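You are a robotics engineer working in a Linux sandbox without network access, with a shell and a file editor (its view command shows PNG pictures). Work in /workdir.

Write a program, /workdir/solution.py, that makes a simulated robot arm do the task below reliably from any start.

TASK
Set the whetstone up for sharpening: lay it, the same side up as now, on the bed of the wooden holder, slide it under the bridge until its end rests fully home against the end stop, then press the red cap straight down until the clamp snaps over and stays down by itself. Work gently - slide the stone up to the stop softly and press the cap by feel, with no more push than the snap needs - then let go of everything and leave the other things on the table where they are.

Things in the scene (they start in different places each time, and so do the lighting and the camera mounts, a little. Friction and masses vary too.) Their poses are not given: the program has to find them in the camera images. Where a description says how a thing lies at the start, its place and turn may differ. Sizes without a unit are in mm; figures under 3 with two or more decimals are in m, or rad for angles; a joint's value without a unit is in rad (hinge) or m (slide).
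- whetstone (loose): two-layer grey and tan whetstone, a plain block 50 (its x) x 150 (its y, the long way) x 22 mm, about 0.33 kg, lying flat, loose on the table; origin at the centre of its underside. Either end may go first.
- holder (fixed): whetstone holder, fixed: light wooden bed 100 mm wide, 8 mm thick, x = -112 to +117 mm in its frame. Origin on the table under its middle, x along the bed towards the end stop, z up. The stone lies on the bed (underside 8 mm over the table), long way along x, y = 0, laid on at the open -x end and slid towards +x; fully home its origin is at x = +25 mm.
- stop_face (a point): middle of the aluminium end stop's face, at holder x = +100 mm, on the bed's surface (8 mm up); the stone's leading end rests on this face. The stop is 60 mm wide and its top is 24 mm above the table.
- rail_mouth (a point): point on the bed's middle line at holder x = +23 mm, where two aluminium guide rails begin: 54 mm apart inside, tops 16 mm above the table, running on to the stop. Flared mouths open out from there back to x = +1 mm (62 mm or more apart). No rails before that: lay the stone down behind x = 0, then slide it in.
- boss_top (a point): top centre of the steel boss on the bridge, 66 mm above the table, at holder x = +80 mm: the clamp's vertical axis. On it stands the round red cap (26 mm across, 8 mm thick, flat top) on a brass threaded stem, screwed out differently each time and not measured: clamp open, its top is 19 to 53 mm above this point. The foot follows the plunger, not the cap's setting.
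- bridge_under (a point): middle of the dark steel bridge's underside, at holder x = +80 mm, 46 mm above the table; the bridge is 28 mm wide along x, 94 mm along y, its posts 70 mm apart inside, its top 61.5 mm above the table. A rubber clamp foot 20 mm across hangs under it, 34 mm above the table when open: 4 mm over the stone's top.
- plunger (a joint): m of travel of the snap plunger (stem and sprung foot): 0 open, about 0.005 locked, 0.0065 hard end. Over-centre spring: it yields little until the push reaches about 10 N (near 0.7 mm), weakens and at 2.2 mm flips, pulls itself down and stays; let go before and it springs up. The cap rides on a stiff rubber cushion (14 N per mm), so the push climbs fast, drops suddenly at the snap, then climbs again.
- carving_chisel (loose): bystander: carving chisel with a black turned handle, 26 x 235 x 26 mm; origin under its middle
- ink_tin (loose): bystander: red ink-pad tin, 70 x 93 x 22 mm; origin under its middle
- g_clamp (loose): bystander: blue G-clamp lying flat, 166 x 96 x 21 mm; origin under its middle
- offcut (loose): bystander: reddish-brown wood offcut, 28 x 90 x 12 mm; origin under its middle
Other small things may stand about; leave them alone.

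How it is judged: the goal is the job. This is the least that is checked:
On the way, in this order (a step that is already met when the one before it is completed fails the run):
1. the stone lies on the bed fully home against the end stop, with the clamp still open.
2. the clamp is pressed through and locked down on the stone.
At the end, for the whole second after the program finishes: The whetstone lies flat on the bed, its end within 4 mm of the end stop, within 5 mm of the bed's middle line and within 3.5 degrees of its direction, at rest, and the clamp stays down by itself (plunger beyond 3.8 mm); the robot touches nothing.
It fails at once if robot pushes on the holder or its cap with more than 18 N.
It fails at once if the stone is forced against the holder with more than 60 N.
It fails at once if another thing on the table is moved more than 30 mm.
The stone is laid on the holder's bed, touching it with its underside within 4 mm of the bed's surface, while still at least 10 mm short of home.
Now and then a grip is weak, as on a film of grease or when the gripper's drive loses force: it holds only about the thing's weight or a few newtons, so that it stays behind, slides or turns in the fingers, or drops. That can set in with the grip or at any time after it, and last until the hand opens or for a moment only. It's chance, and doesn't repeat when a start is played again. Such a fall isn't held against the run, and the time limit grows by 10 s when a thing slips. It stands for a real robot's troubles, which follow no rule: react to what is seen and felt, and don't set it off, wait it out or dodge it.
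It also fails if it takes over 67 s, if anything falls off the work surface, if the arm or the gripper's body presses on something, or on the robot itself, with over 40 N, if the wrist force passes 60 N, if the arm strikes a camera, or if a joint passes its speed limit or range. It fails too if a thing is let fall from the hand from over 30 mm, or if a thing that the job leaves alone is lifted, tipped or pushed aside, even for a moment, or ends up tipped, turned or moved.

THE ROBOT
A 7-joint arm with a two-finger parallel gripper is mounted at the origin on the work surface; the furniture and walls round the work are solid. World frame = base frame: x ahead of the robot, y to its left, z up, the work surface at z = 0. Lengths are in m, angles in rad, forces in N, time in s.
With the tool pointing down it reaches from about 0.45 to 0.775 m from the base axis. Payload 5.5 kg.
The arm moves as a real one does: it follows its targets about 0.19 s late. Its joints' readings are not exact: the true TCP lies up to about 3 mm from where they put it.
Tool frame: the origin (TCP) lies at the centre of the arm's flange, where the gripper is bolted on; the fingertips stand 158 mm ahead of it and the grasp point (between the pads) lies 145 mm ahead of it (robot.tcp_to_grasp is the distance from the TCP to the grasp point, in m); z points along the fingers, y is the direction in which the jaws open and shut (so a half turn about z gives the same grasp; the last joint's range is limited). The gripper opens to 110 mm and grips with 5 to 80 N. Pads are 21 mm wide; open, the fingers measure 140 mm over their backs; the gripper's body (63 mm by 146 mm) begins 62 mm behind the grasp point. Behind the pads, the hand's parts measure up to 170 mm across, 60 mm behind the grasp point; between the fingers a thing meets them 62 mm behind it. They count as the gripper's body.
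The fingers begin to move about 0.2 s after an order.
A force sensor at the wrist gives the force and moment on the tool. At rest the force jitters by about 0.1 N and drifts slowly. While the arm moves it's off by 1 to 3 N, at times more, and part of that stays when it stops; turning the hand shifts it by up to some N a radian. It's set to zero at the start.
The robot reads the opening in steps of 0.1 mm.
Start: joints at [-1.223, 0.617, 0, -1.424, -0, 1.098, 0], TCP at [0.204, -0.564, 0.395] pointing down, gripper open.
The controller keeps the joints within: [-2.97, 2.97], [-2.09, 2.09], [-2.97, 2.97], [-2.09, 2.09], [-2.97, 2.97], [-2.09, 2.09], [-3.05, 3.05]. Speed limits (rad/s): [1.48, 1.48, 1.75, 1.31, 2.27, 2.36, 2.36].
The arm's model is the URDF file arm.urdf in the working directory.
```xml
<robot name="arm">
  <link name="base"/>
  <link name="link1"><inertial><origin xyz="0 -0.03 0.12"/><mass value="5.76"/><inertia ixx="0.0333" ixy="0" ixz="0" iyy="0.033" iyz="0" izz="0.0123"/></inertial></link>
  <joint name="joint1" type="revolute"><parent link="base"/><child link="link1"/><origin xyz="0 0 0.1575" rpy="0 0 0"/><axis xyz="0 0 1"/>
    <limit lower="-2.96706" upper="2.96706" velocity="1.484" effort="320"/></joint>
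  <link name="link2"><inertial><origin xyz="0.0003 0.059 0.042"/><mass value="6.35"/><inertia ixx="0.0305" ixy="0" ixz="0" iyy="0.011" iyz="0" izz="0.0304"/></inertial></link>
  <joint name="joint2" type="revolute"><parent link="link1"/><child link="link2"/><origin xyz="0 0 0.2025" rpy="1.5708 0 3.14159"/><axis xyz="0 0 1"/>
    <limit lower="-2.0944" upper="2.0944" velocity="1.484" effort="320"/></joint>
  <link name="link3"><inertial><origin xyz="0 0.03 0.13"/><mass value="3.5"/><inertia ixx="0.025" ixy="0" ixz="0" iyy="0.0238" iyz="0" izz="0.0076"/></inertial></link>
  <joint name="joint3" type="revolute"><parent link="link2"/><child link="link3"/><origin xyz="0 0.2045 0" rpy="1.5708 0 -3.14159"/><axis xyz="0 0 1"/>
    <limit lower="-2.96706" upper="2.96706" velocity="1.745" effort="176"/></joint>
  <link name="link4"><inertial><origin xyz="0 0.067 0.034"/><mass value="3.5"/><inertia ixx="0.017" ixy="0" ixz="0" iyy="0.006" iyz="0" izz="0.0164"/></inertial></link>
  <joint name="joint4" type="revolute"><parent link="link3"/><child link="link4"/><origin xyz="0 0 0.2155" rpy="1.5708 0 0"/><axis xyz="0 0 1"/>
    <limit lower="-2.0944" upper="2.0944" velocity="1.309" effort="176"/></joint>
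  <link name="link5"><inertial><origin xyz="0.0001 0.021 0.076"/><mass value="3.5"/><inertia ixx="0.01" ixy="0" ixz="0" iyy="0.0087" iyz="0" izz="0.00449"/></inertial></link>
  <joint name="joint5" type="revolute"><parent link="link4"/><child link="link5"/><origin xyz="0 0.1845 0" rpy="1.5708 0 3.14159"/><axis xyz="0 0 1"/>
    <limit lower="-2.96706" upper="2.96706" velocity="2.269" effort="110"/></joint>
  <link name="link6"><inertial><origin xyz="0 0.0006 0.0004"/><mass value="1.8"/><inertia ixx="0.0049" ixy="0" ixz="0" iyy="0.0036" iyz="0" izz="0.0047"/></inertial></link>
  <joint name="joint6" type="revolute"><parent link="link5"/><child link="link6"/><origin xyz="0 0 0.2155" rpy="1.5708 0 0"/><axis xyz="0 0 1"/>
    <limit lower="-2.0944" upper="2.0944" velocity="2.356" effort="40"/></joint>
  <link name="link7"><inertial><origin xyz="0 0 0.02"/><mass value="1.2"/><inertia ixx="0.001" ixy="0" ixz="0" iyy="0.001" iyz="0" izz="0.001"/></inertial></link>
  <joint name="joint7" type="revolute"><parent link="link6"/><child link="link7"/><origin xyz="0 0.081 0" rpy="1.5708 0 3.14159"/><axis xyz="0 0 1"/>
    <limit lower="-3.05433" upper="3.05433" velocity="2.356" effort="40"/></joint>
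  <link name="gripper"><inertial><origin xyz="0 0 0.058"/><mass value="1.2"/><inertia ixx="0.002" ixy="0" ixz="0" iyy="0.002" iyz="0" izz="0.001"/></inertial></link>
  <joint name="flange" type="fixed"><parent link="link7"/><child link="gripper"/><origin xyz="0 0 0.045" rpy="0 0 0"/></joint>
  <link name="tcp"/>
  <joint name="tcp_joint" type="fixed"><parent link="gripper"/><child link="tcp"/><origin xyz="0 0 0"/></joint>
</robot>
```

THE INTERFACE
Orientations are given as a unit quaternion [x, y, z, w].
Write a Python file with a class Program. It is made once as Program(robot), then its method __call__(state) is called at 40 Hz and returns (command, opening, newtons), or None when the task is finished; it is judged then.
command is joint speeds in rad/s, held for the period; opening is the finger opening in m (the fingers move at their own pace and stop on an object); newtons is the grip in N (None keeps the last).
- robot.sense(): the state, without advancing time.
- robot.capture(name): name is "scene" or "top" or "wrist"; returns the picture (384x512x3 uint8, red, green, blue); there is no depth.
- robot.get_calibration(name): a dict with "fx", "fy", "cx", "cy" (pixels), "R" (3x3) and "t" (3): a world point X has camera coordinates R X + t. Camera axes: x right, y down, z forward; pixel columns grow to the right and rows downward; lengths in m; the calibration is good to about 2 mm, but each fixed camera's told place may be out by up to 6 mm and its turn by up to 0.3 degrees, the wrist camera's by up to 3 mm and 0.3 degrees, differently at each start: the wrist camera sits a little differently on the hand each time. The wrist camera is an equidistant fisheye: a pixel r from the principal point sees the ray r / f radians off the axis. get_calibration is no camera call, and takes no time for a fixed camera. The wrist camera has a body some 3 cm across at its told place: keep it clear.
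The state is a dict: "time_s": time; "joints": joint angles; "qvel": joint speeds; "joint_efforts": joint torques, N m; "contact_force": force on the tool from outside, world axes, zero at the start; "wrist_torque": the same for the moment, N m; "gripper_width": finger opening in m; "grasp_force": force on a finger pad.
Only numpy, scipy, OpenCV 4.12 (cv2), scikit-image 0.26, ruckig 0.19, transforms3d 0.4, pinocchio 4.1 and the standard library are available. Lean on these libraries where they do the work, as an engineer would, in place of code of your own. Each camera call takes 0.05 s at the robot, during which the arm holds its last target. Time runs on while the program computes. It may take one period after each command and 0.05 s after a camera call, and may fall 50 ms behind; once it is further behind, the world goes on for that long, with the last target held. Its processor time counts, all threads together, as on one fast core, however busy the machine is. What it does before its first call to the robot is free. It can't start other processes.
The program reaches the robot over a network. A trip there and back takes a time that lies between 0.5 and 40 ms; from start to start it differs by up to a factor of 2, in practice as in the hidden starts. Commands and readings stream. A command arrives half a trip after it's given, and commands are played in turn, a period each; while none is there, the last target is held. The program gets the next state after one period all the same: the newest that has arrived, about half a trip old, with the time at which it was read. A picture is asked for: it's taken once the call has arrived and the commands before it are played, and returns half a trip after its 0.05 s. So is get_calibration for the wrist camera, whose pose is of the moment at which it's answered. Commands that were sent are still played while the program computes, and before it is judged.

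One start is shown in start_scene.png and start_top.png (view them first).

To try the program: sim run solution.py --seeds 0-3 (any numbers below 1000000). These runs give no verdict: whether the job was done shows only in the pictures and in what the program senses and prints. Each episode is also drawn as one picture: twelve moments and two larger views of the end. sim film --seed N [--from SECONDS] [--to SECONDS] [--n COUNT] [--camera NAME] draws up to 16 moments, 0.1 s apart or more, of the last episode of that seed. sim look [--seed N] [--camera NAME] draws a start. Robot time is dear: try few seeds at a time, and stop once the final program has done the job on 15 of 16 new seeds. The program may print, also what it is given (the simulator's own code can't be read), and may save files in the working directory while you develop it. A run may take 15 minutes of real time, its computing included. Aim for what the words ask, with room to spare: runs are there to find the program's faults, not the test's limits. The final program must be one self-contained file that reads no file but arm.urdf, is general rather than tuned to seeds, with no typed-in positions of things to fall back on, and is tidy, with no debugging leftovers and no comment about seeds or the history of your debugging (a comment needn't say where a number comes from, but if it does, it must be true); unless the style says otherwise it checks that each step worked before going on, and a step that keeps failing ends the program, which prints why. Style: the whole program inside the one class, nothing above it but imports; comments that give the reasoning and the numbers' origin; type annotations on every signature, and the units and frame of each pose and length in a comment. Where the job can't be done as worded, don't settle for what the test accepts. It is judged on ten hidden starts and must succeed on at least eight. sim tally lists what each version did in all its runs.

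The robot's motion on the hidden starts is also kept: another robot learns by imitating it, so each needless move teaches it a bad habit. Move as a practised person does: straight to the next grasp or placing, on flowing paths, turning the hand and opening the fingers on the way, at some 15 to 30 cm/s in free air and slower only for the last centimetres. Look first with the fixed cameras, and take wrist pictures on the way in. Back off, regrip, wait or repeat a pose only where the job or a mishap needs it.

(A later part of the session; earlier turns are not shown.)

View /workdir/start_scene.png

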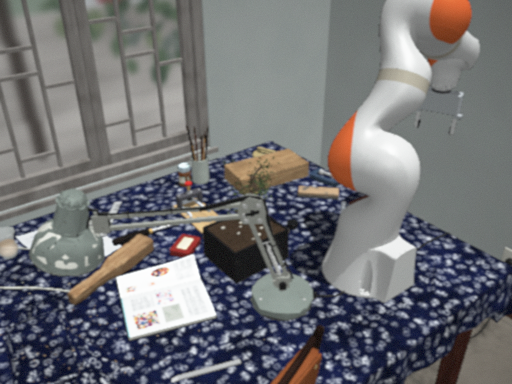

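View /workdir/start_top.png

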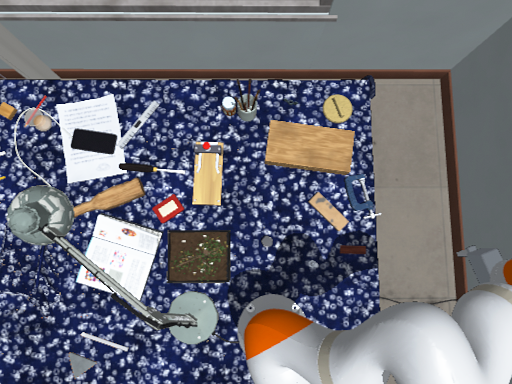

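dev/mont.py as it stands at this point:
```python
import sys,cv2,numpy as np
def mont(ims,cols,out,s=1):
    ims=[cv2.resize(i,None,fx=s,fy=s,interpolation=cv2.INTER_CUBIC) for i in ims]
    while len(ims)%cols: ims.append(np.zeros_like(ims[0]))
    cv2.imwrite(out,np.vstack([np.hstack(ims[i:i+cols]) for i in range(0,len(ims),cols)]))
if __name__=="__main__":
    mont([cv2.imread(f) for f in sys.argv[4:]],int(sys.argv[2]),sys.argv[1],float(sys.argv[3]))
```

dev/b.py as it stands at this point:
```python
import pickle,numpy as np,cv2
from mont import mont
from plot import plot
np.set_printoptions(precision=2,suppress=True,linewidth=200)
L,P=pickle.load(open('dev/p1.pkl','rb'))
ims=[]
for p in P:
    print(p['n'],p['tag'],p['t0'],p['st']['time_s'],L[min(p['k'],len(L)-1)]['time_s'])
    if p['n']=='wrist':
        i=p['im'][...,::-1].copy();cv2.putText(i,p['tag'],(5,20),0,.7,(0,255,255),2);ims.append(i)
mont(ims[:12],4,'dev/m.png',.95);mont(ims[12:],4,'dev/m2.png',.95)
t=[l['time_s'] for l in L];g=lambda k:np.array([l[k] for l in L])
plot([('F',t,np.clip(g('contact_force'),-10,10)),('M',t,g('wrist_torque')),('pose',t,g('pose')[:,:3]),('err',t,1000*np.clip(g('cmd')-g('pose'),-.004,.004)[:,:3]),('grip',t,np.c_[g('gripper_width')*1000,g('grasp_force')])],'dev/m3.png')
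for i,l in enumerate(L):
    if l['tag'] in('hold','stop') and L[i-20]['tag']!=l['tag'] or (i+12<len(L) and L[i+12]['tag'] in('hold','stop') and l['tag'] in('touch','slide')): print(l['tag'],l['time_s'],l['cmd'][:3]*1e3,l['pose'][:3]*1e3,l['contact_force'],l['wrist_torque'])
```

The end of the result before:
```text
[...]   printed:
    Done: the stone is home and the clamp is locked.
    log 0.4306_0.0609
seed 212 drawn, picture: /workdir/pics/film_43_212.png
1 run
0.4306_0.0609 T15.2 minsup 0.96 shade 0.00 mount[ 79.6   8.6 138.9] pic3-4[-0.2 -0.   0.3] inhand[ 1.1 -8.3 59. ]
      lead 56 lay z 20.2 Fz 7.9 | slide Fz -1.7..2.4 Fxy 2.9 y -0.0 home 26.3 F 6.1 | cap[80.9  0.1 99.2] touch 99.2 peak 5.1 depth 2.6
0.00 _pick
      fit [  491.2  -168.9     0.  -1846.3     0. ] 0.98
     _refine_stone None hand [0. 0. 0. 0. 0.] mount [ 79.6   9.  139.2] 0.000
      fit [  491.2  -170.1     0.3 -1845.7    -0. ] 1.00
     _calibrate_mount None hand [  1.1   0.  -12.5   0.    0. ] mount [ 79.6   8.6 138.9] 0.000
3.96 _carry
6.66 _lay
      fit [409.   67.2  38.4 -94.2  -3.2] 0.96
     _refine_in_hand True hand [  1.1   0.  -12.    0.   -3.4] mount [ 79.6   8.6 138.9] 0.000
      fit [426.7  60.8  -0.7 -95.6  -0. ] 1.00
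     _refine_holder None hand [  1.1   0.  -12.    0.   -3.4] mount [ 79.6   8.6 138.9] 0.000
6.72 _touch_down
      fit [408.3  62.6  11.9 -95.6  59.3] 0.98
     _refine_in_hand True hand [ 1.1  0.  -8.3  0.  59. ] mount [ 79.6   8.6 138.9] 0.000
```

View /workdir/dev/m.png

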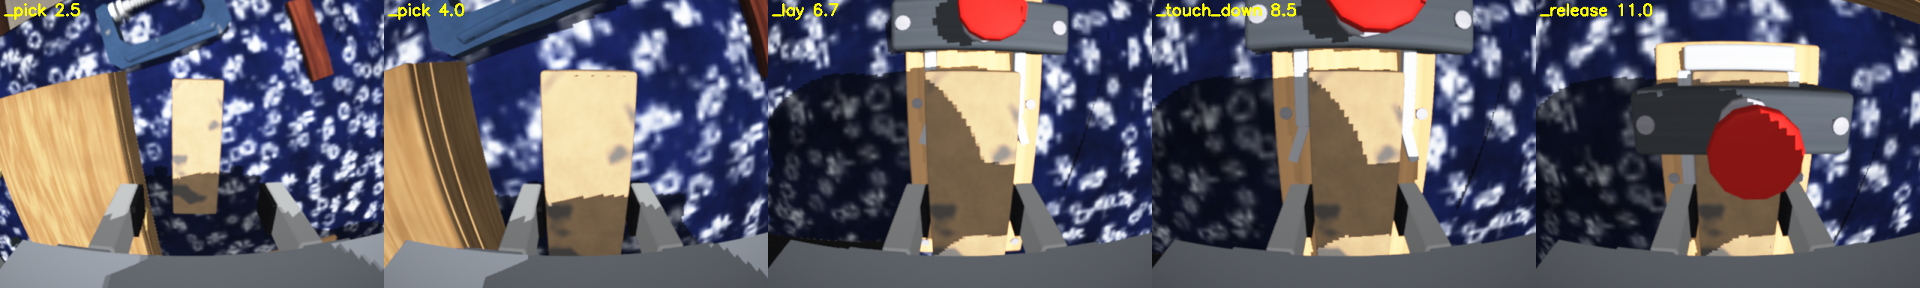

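```bash
cd /workdir; sim run solution.py --seeds 300-307 | grep -v -E "drawn|printed"
```

```text
seed 300: ran (16.44 s)
  peaks (forces smoothed over 0.04 s; joint_speed as a share of its limit): {'wrist_N': 5.51, 'joint_speed': 0.42}
    Done: the stone is home and the clamp is locked.
seed 301: ran (16.87 s)
  peaks (forces smoothed over 0.04 s; joint_speed as a share of its limit): {'wrist_N': 5.52, 'joint_speed': 0.56}
    Done: the stone is home and the clamp is locked.
seed 302: ran (16.41 s)
  peaks (forces smoothed over 0.04 s; joint_speed as a share of its limit): {'wrist_N': 6.33, 'joint_speed': 0.4}
    Done: the stone is home and the clamp is locked.
seed 303: ran (21.25 s, 0.05 s of it while the program computed)
  peaks (forces smoothed over 0.04 s; joint_speed as a share of its limit): {'wrist_N': 5.92, 'joint_speed': 0.62}
    4.7 s: the stone slipped out of the fingers.
    Done: the stone is home and the clamp is locked.
seed 304: ran (16.17 s)
  peaks (forces smoothed over 0.04 s; joint_speed as a share of its limit): {'wrist_N': 6.03, 'joint_speed': 0.52}
    Done: the stone is home and the clamp is locked.
seed 305: ran (16.6 s)
  peaks (forces smoothed over 0.04 s; joint_speed as a share of its limit): {'wrist_N': 6.19, 'joint_speed': 0.44}
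    Done: the stone is home and the clamp is locked.
seed 306: ran (16.1 s)
  peaks (forces smoothed over 0.04 s; joint_speed as a share of its limit): {'wrist_N': 6.12, 'joint_speed': 0.54}
    Done: the stone is home and the clamp is locked.
seed 307: ran (16.46 s, 0.05 s of it while the program computed)
  peaks (forces smoothed over 0.04 s; joint_speed as a share of its limit): {'wrist_N': 6.3, 'joint_speed': 0.42}
    Done: the stone is home and the clamp is locked.
8 run
```

```bash
cd /workdir; sim run solution.py --seeds 308-315 | grep -v -E "drawn|printed"; python - <<'E'
import sys;sys.path.insert(0,'dev')
import cv2,glob,os
from mont import mont
a=[]
for s in range(300,316):
    i=cv2.imread(max(glob.glob(f'pics/film_*_{s}.png'),key=os.path.getmtime));w=cv2.resize(i[675+160:675+300,240:390],None,fx=2.5,fy=2.5,interpolation=cv2.INTER_CUBIC);cv2.putText(w,str(s),(5,25),0,.8,(0,255,255),2);a.append(w)
mont(a,4,'dev/m.png')
E
sim tally; grep -n -i -E "seed|debug|open\(" solution.py
```

View /workdir/dev/m.png

```text
seed 308: ran (16.4 s)
  peaks (forces smoothed over 0.04 s; joint_speed as a share of its limit): {'wrist_N': 5.54, 'joint_speed': 0.6}
    Done: the stone is home and the clamp is locked.
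seed 309: ran (26.94 s)
  peaks (forces smoothed over 0.04 s; joint_speed as a share of its limit): {'wrist_N': 6.87, 'joint_speed': 0.4}
    4.7 s: the stone slipped out of the fingers.
    15.1 s: the stone has not reached the end stop.
    16.9 s: the stone is not where it was expected.
    Done: the stone is home and the clamp is locked.
seed 310: ran (16.5 s)
  peaks (forces smoothed over 0.04 s; joint_speed as a share of its limit): {'wrist_N': 5.7, 'joint_speed': 0.39}
    Done: the stone is home and the clamp is locked.
seed 311: ran (16.85 s)
  peaks (forces smoothed over 0.04 s; joint_speed as a share of its limit): {'wrist_N': 5.52, 'joint_speed': 0.56}
    Done: the stone is home and the clamp is locked.
seed 312: ran (16.61 s)
  peaks (forces smoothed over 0.04 s; joint_speed as a share of its limit): {'wrist_N': 5.48, 'joint_speed': 0.39}
    Done: the stone is home and the clamp is locked.
seed 313: ran (16.7 s)
  peaks (forces smoothed over 0.04 s; joint_speed as a share of its limit): {'wrist_N': 5.34, 'joint_speed': 0.48}
    Done: the stone is home and the clamp is locked.
seed 314: ran (19.6 s)
  peaks (forces smoothed over 0.04 s; joint_speed as a share of its limit): {'wrist_N': 6.05, 'joint_speed': 0.56}
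    4.7 s: the stone slipped out of the fingers.
    Done: the stone is home and the clamp is locked.
seed 315: ran (19.77 s)
  peaks (forces smoothed over 0.04 s; joint_speed as a share of its limit): {'wrist_N': 5.5, 'joint_speed': 0.39}
    4.5 s: the stone slipped out of the fingers.
    Done: the stone is home and the clamp is locked.
8 run
versions 1-5: 14 runs
version 6, dev/dbg.py: 1 runs, on seeds 12; peak wrist force 5 N, highest fall 18 mm, largest shift of a thing to be left alone 0 mm
version 7, dev/dbg.py: 1 runs, on seeds 14; peak wrist force 15 N, highest fall 24 mm, largest shift of a thing to be left alone 0 mm
version 8, dev/dbg.py: 1 runs, on seeds 27; peak wrist force 12 N, highest fall 21 mm, largest shift of a thing to be left alone 0 mm
version 9, dev/dbg.py: 1 runs, on seeds 24; peak wrist force 18 N, highest fall 10 mm, largest shift of a thing to be left alone 0 mm
version 10, dev/dbg.py: 1 runs, on seeds 20; peak wrist force 7 N, highest fall 0 mm, largest shift of a thing to be left alone 0 mm
version 11, dev/dbg.py: 1 runs, on seeds 25; peak wrist force 5 N, highest fall 0 mm, largest shift of a thing to be left alone 0 mm
version 12, dev/dbg.py: 1 runs, on seeds 25; peak wrist force 31 N, highest fall 0 mm, largest shift of a thing to be left alone 0 mm
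version 13, solution.py: 4 runs, on seeds 100-103; peak wrist force 7 N, highest fall 0 mm, largest shift of a thing to be left alone 0 mm
version 14, dev/dbg.py: 1 runs, on seeds 25; peak wrist force 6 N, highest fall 0 mm, largest shift of a thing to be left alone 0 mm
version 15, solution.py: 16 runs, on seeds 200-215; peak wrist force 34 N, highest fall 10 mm, largest shift of a thing to be left alone 0 mm
version 16, dev/dbg.py: 1 runs, on seeds 212; peak wrist force 7 N, highest fall 0 mm, largest shift of a thing to be left alone 0 mm
version 17, solution.py as it stands: 16 runs, on seeds 300-315; peak wrist force 7 N, highest fall 22 mm, largest shift of a thing to be left alone 1 mm
332:        yield from self._await_open()
444:            yield from self._await_open()
446:    def _await_open(self) -> Generator[None]:
```

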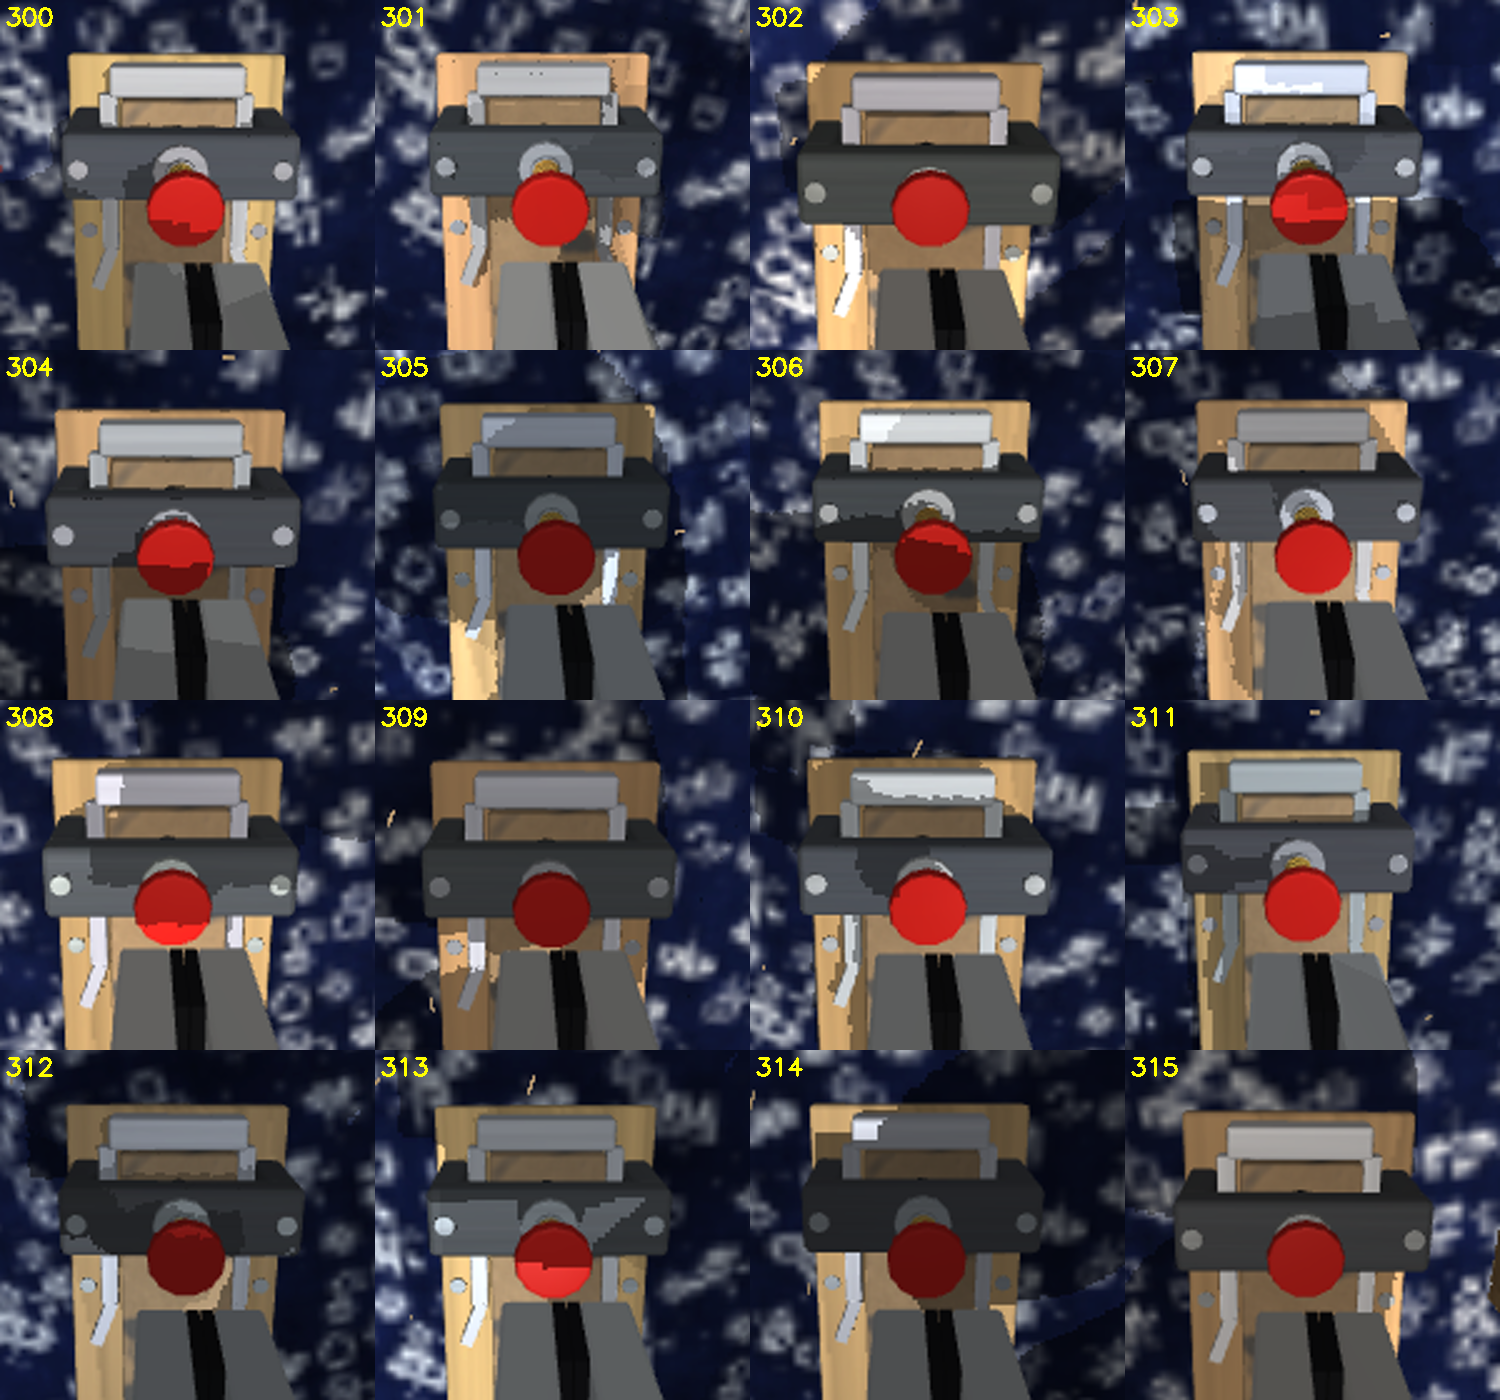

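```bash
cd /workdir; for s in 303 309 314 315; do sim film --seed $s --from 3.6 --to 5.7 --n 8 --camera wrist; done; for s in $(seq 300 315); do f=$(sim look --seed $s --camera top | awk '{print $2}'); mv $f dev/looks/f_$s.png; done; python - <<'E'
import sys;sys.path.insert(0,'dev')
import cv2,glob,os,numpy as np
from mont import mont
cv2.imwrite('dev/m2.png',np.vstack([cv2.imread(glob.glob(f'pics/part_*_{s}.png')[0]) for s in(303,309,314,315)]))
a=[]
for s in range(300,316):
    i=cv2.resize(cv2.imread(f'dev/looks/f_{s}.png')[110:280,150:400],None,fx=1.8,fy=1.8,interpolation=2);cv2.putText(i,str(s),(5,25),0,.8,(0,255,255),2);a.append(i)
mont(a,4,'dev/m.png')
E
```

View /workdir/dev/m2.png

View /workdir/dev/m.png

```text
picture: /workdir/pics/part_2_303.png
picture: /workdir/pics/part_3_309.png
picture: /workdir/pics/part_4_314.png
picture: /workdir/pics/part_5_315.png
```

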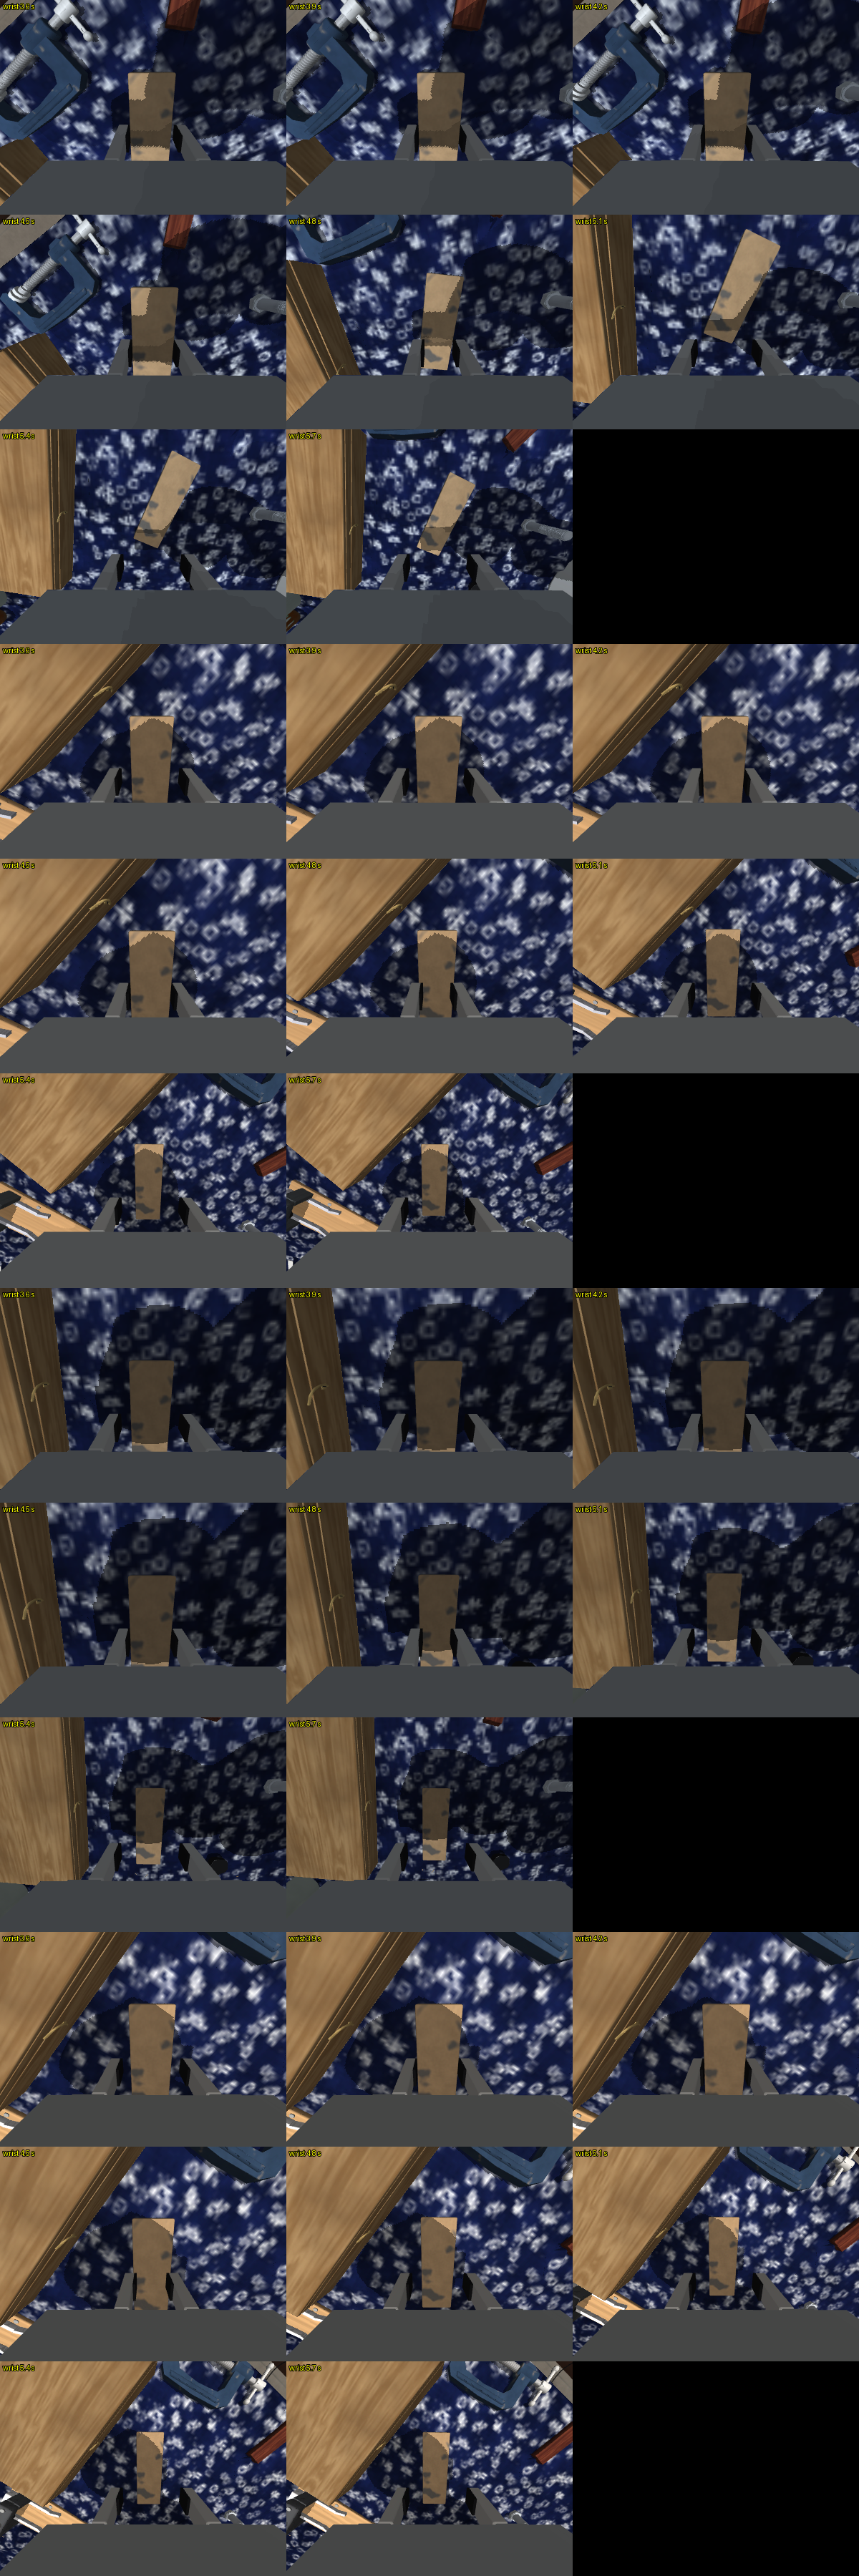

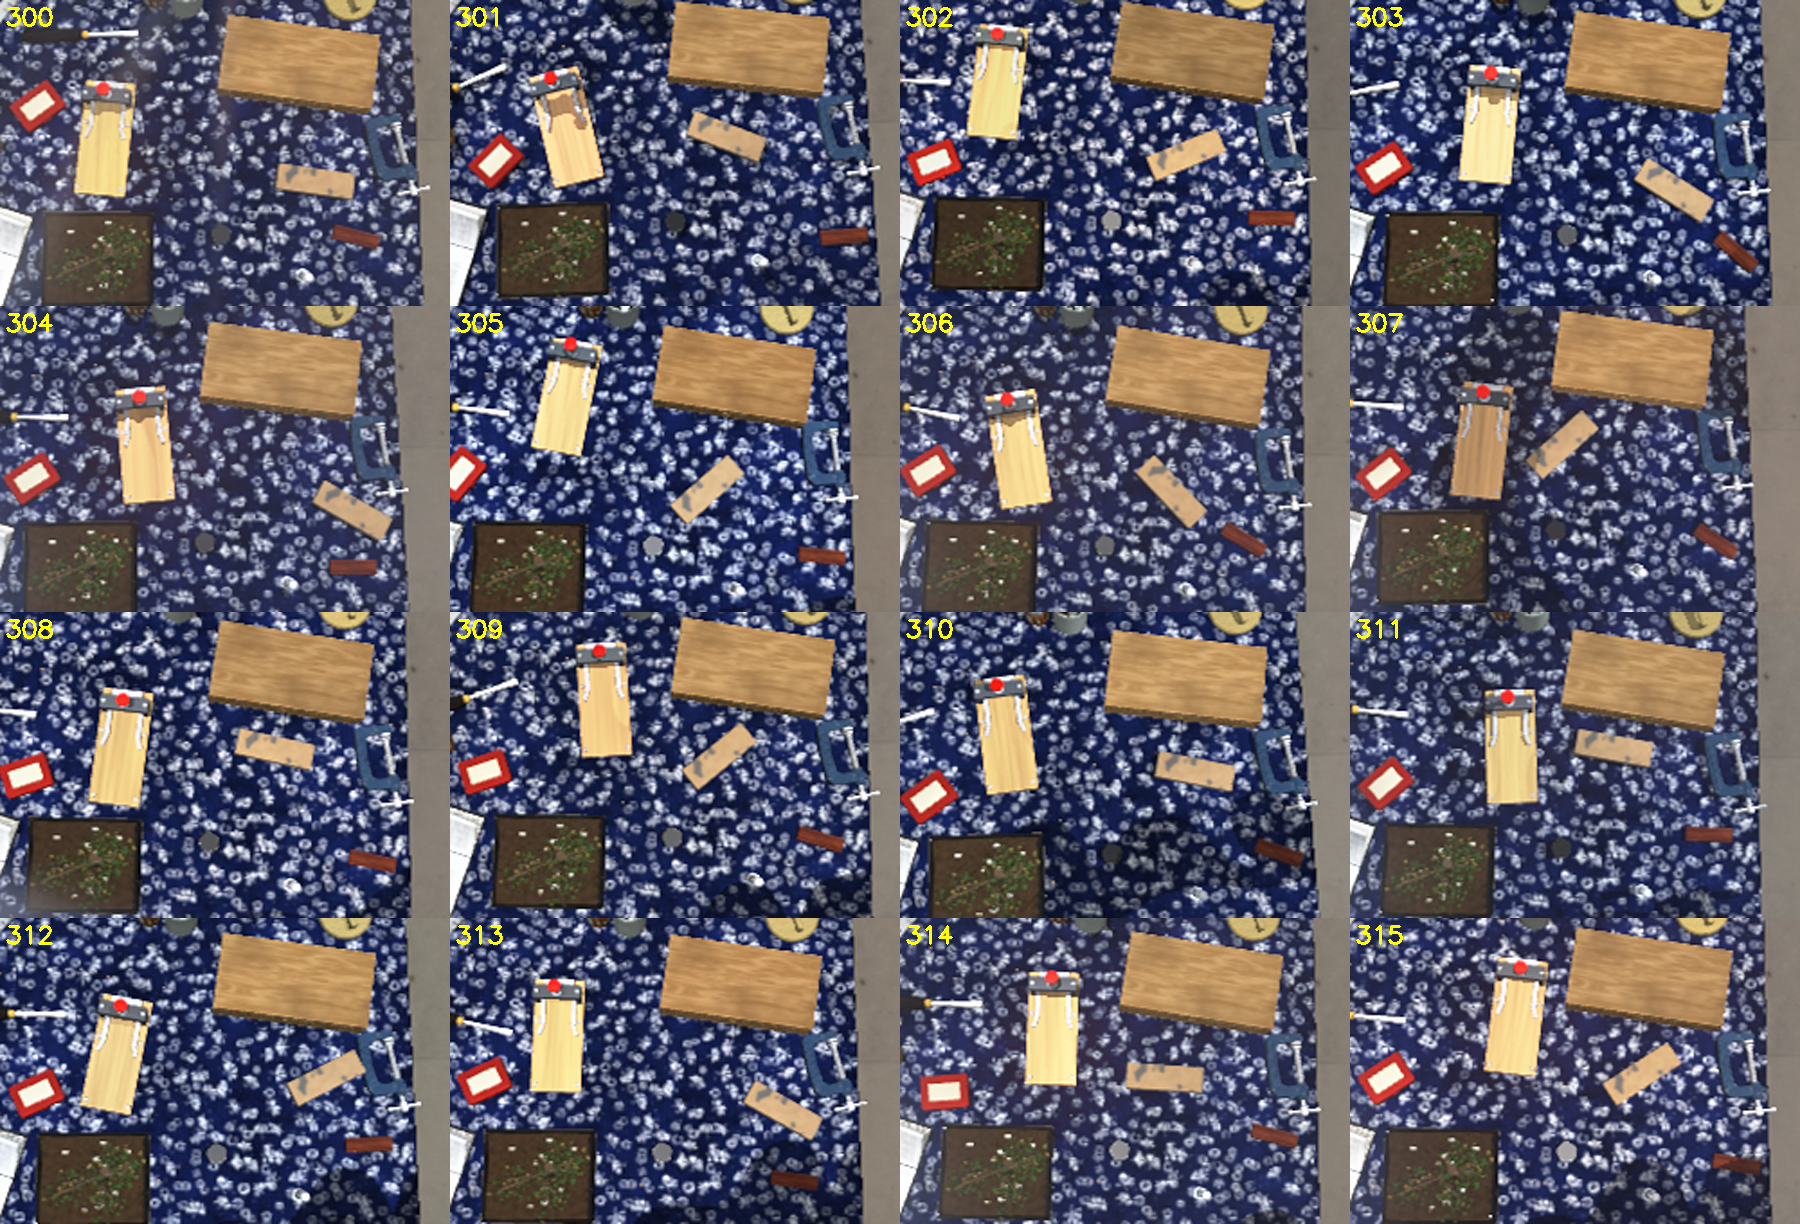

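```bash
cd /workdir; sim film --seed 312 --from 3.2 --to 4.7 --n 16 --camera wrist; wc -l solution.py
```

View /workdir/pics/part_6_312.png

```text
picture: /workdir/pics/part_6_312.png
949 solution.py
```

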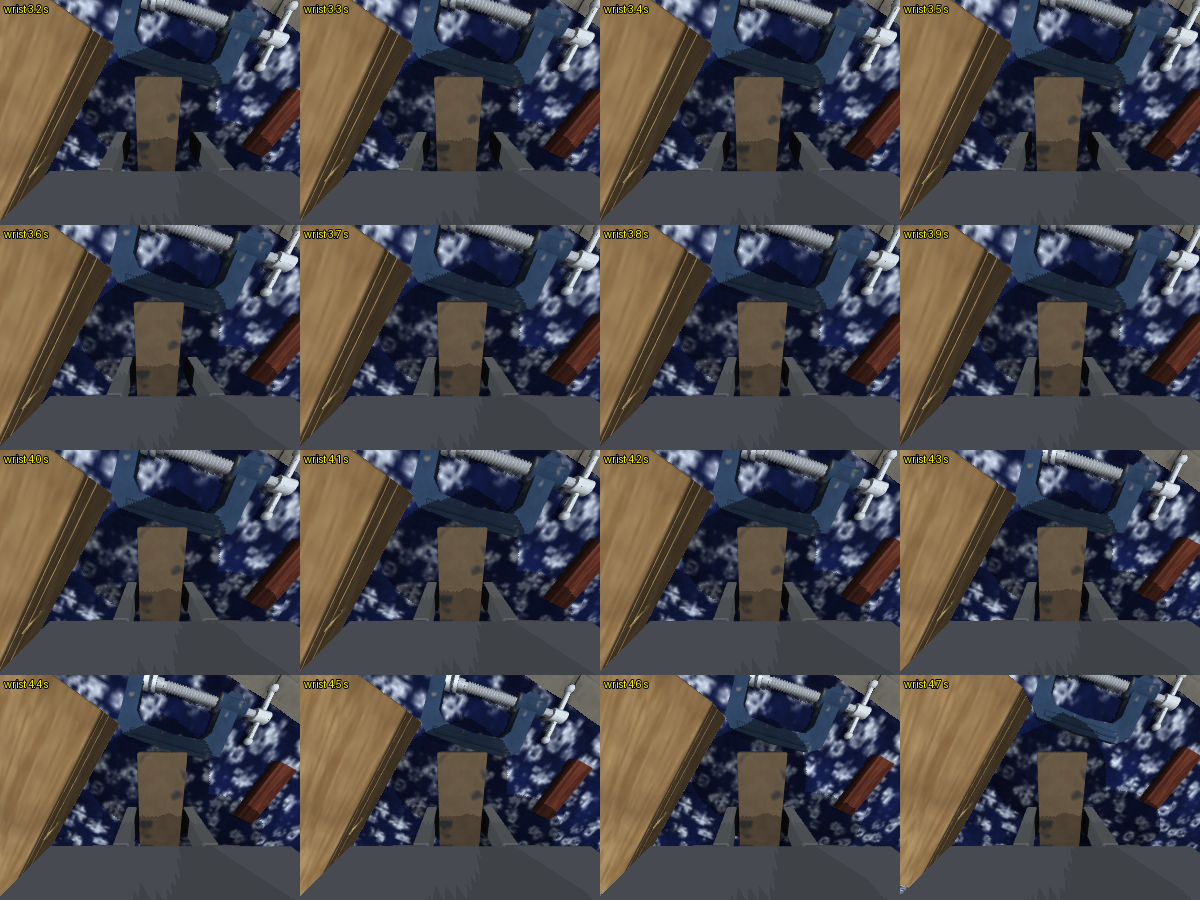

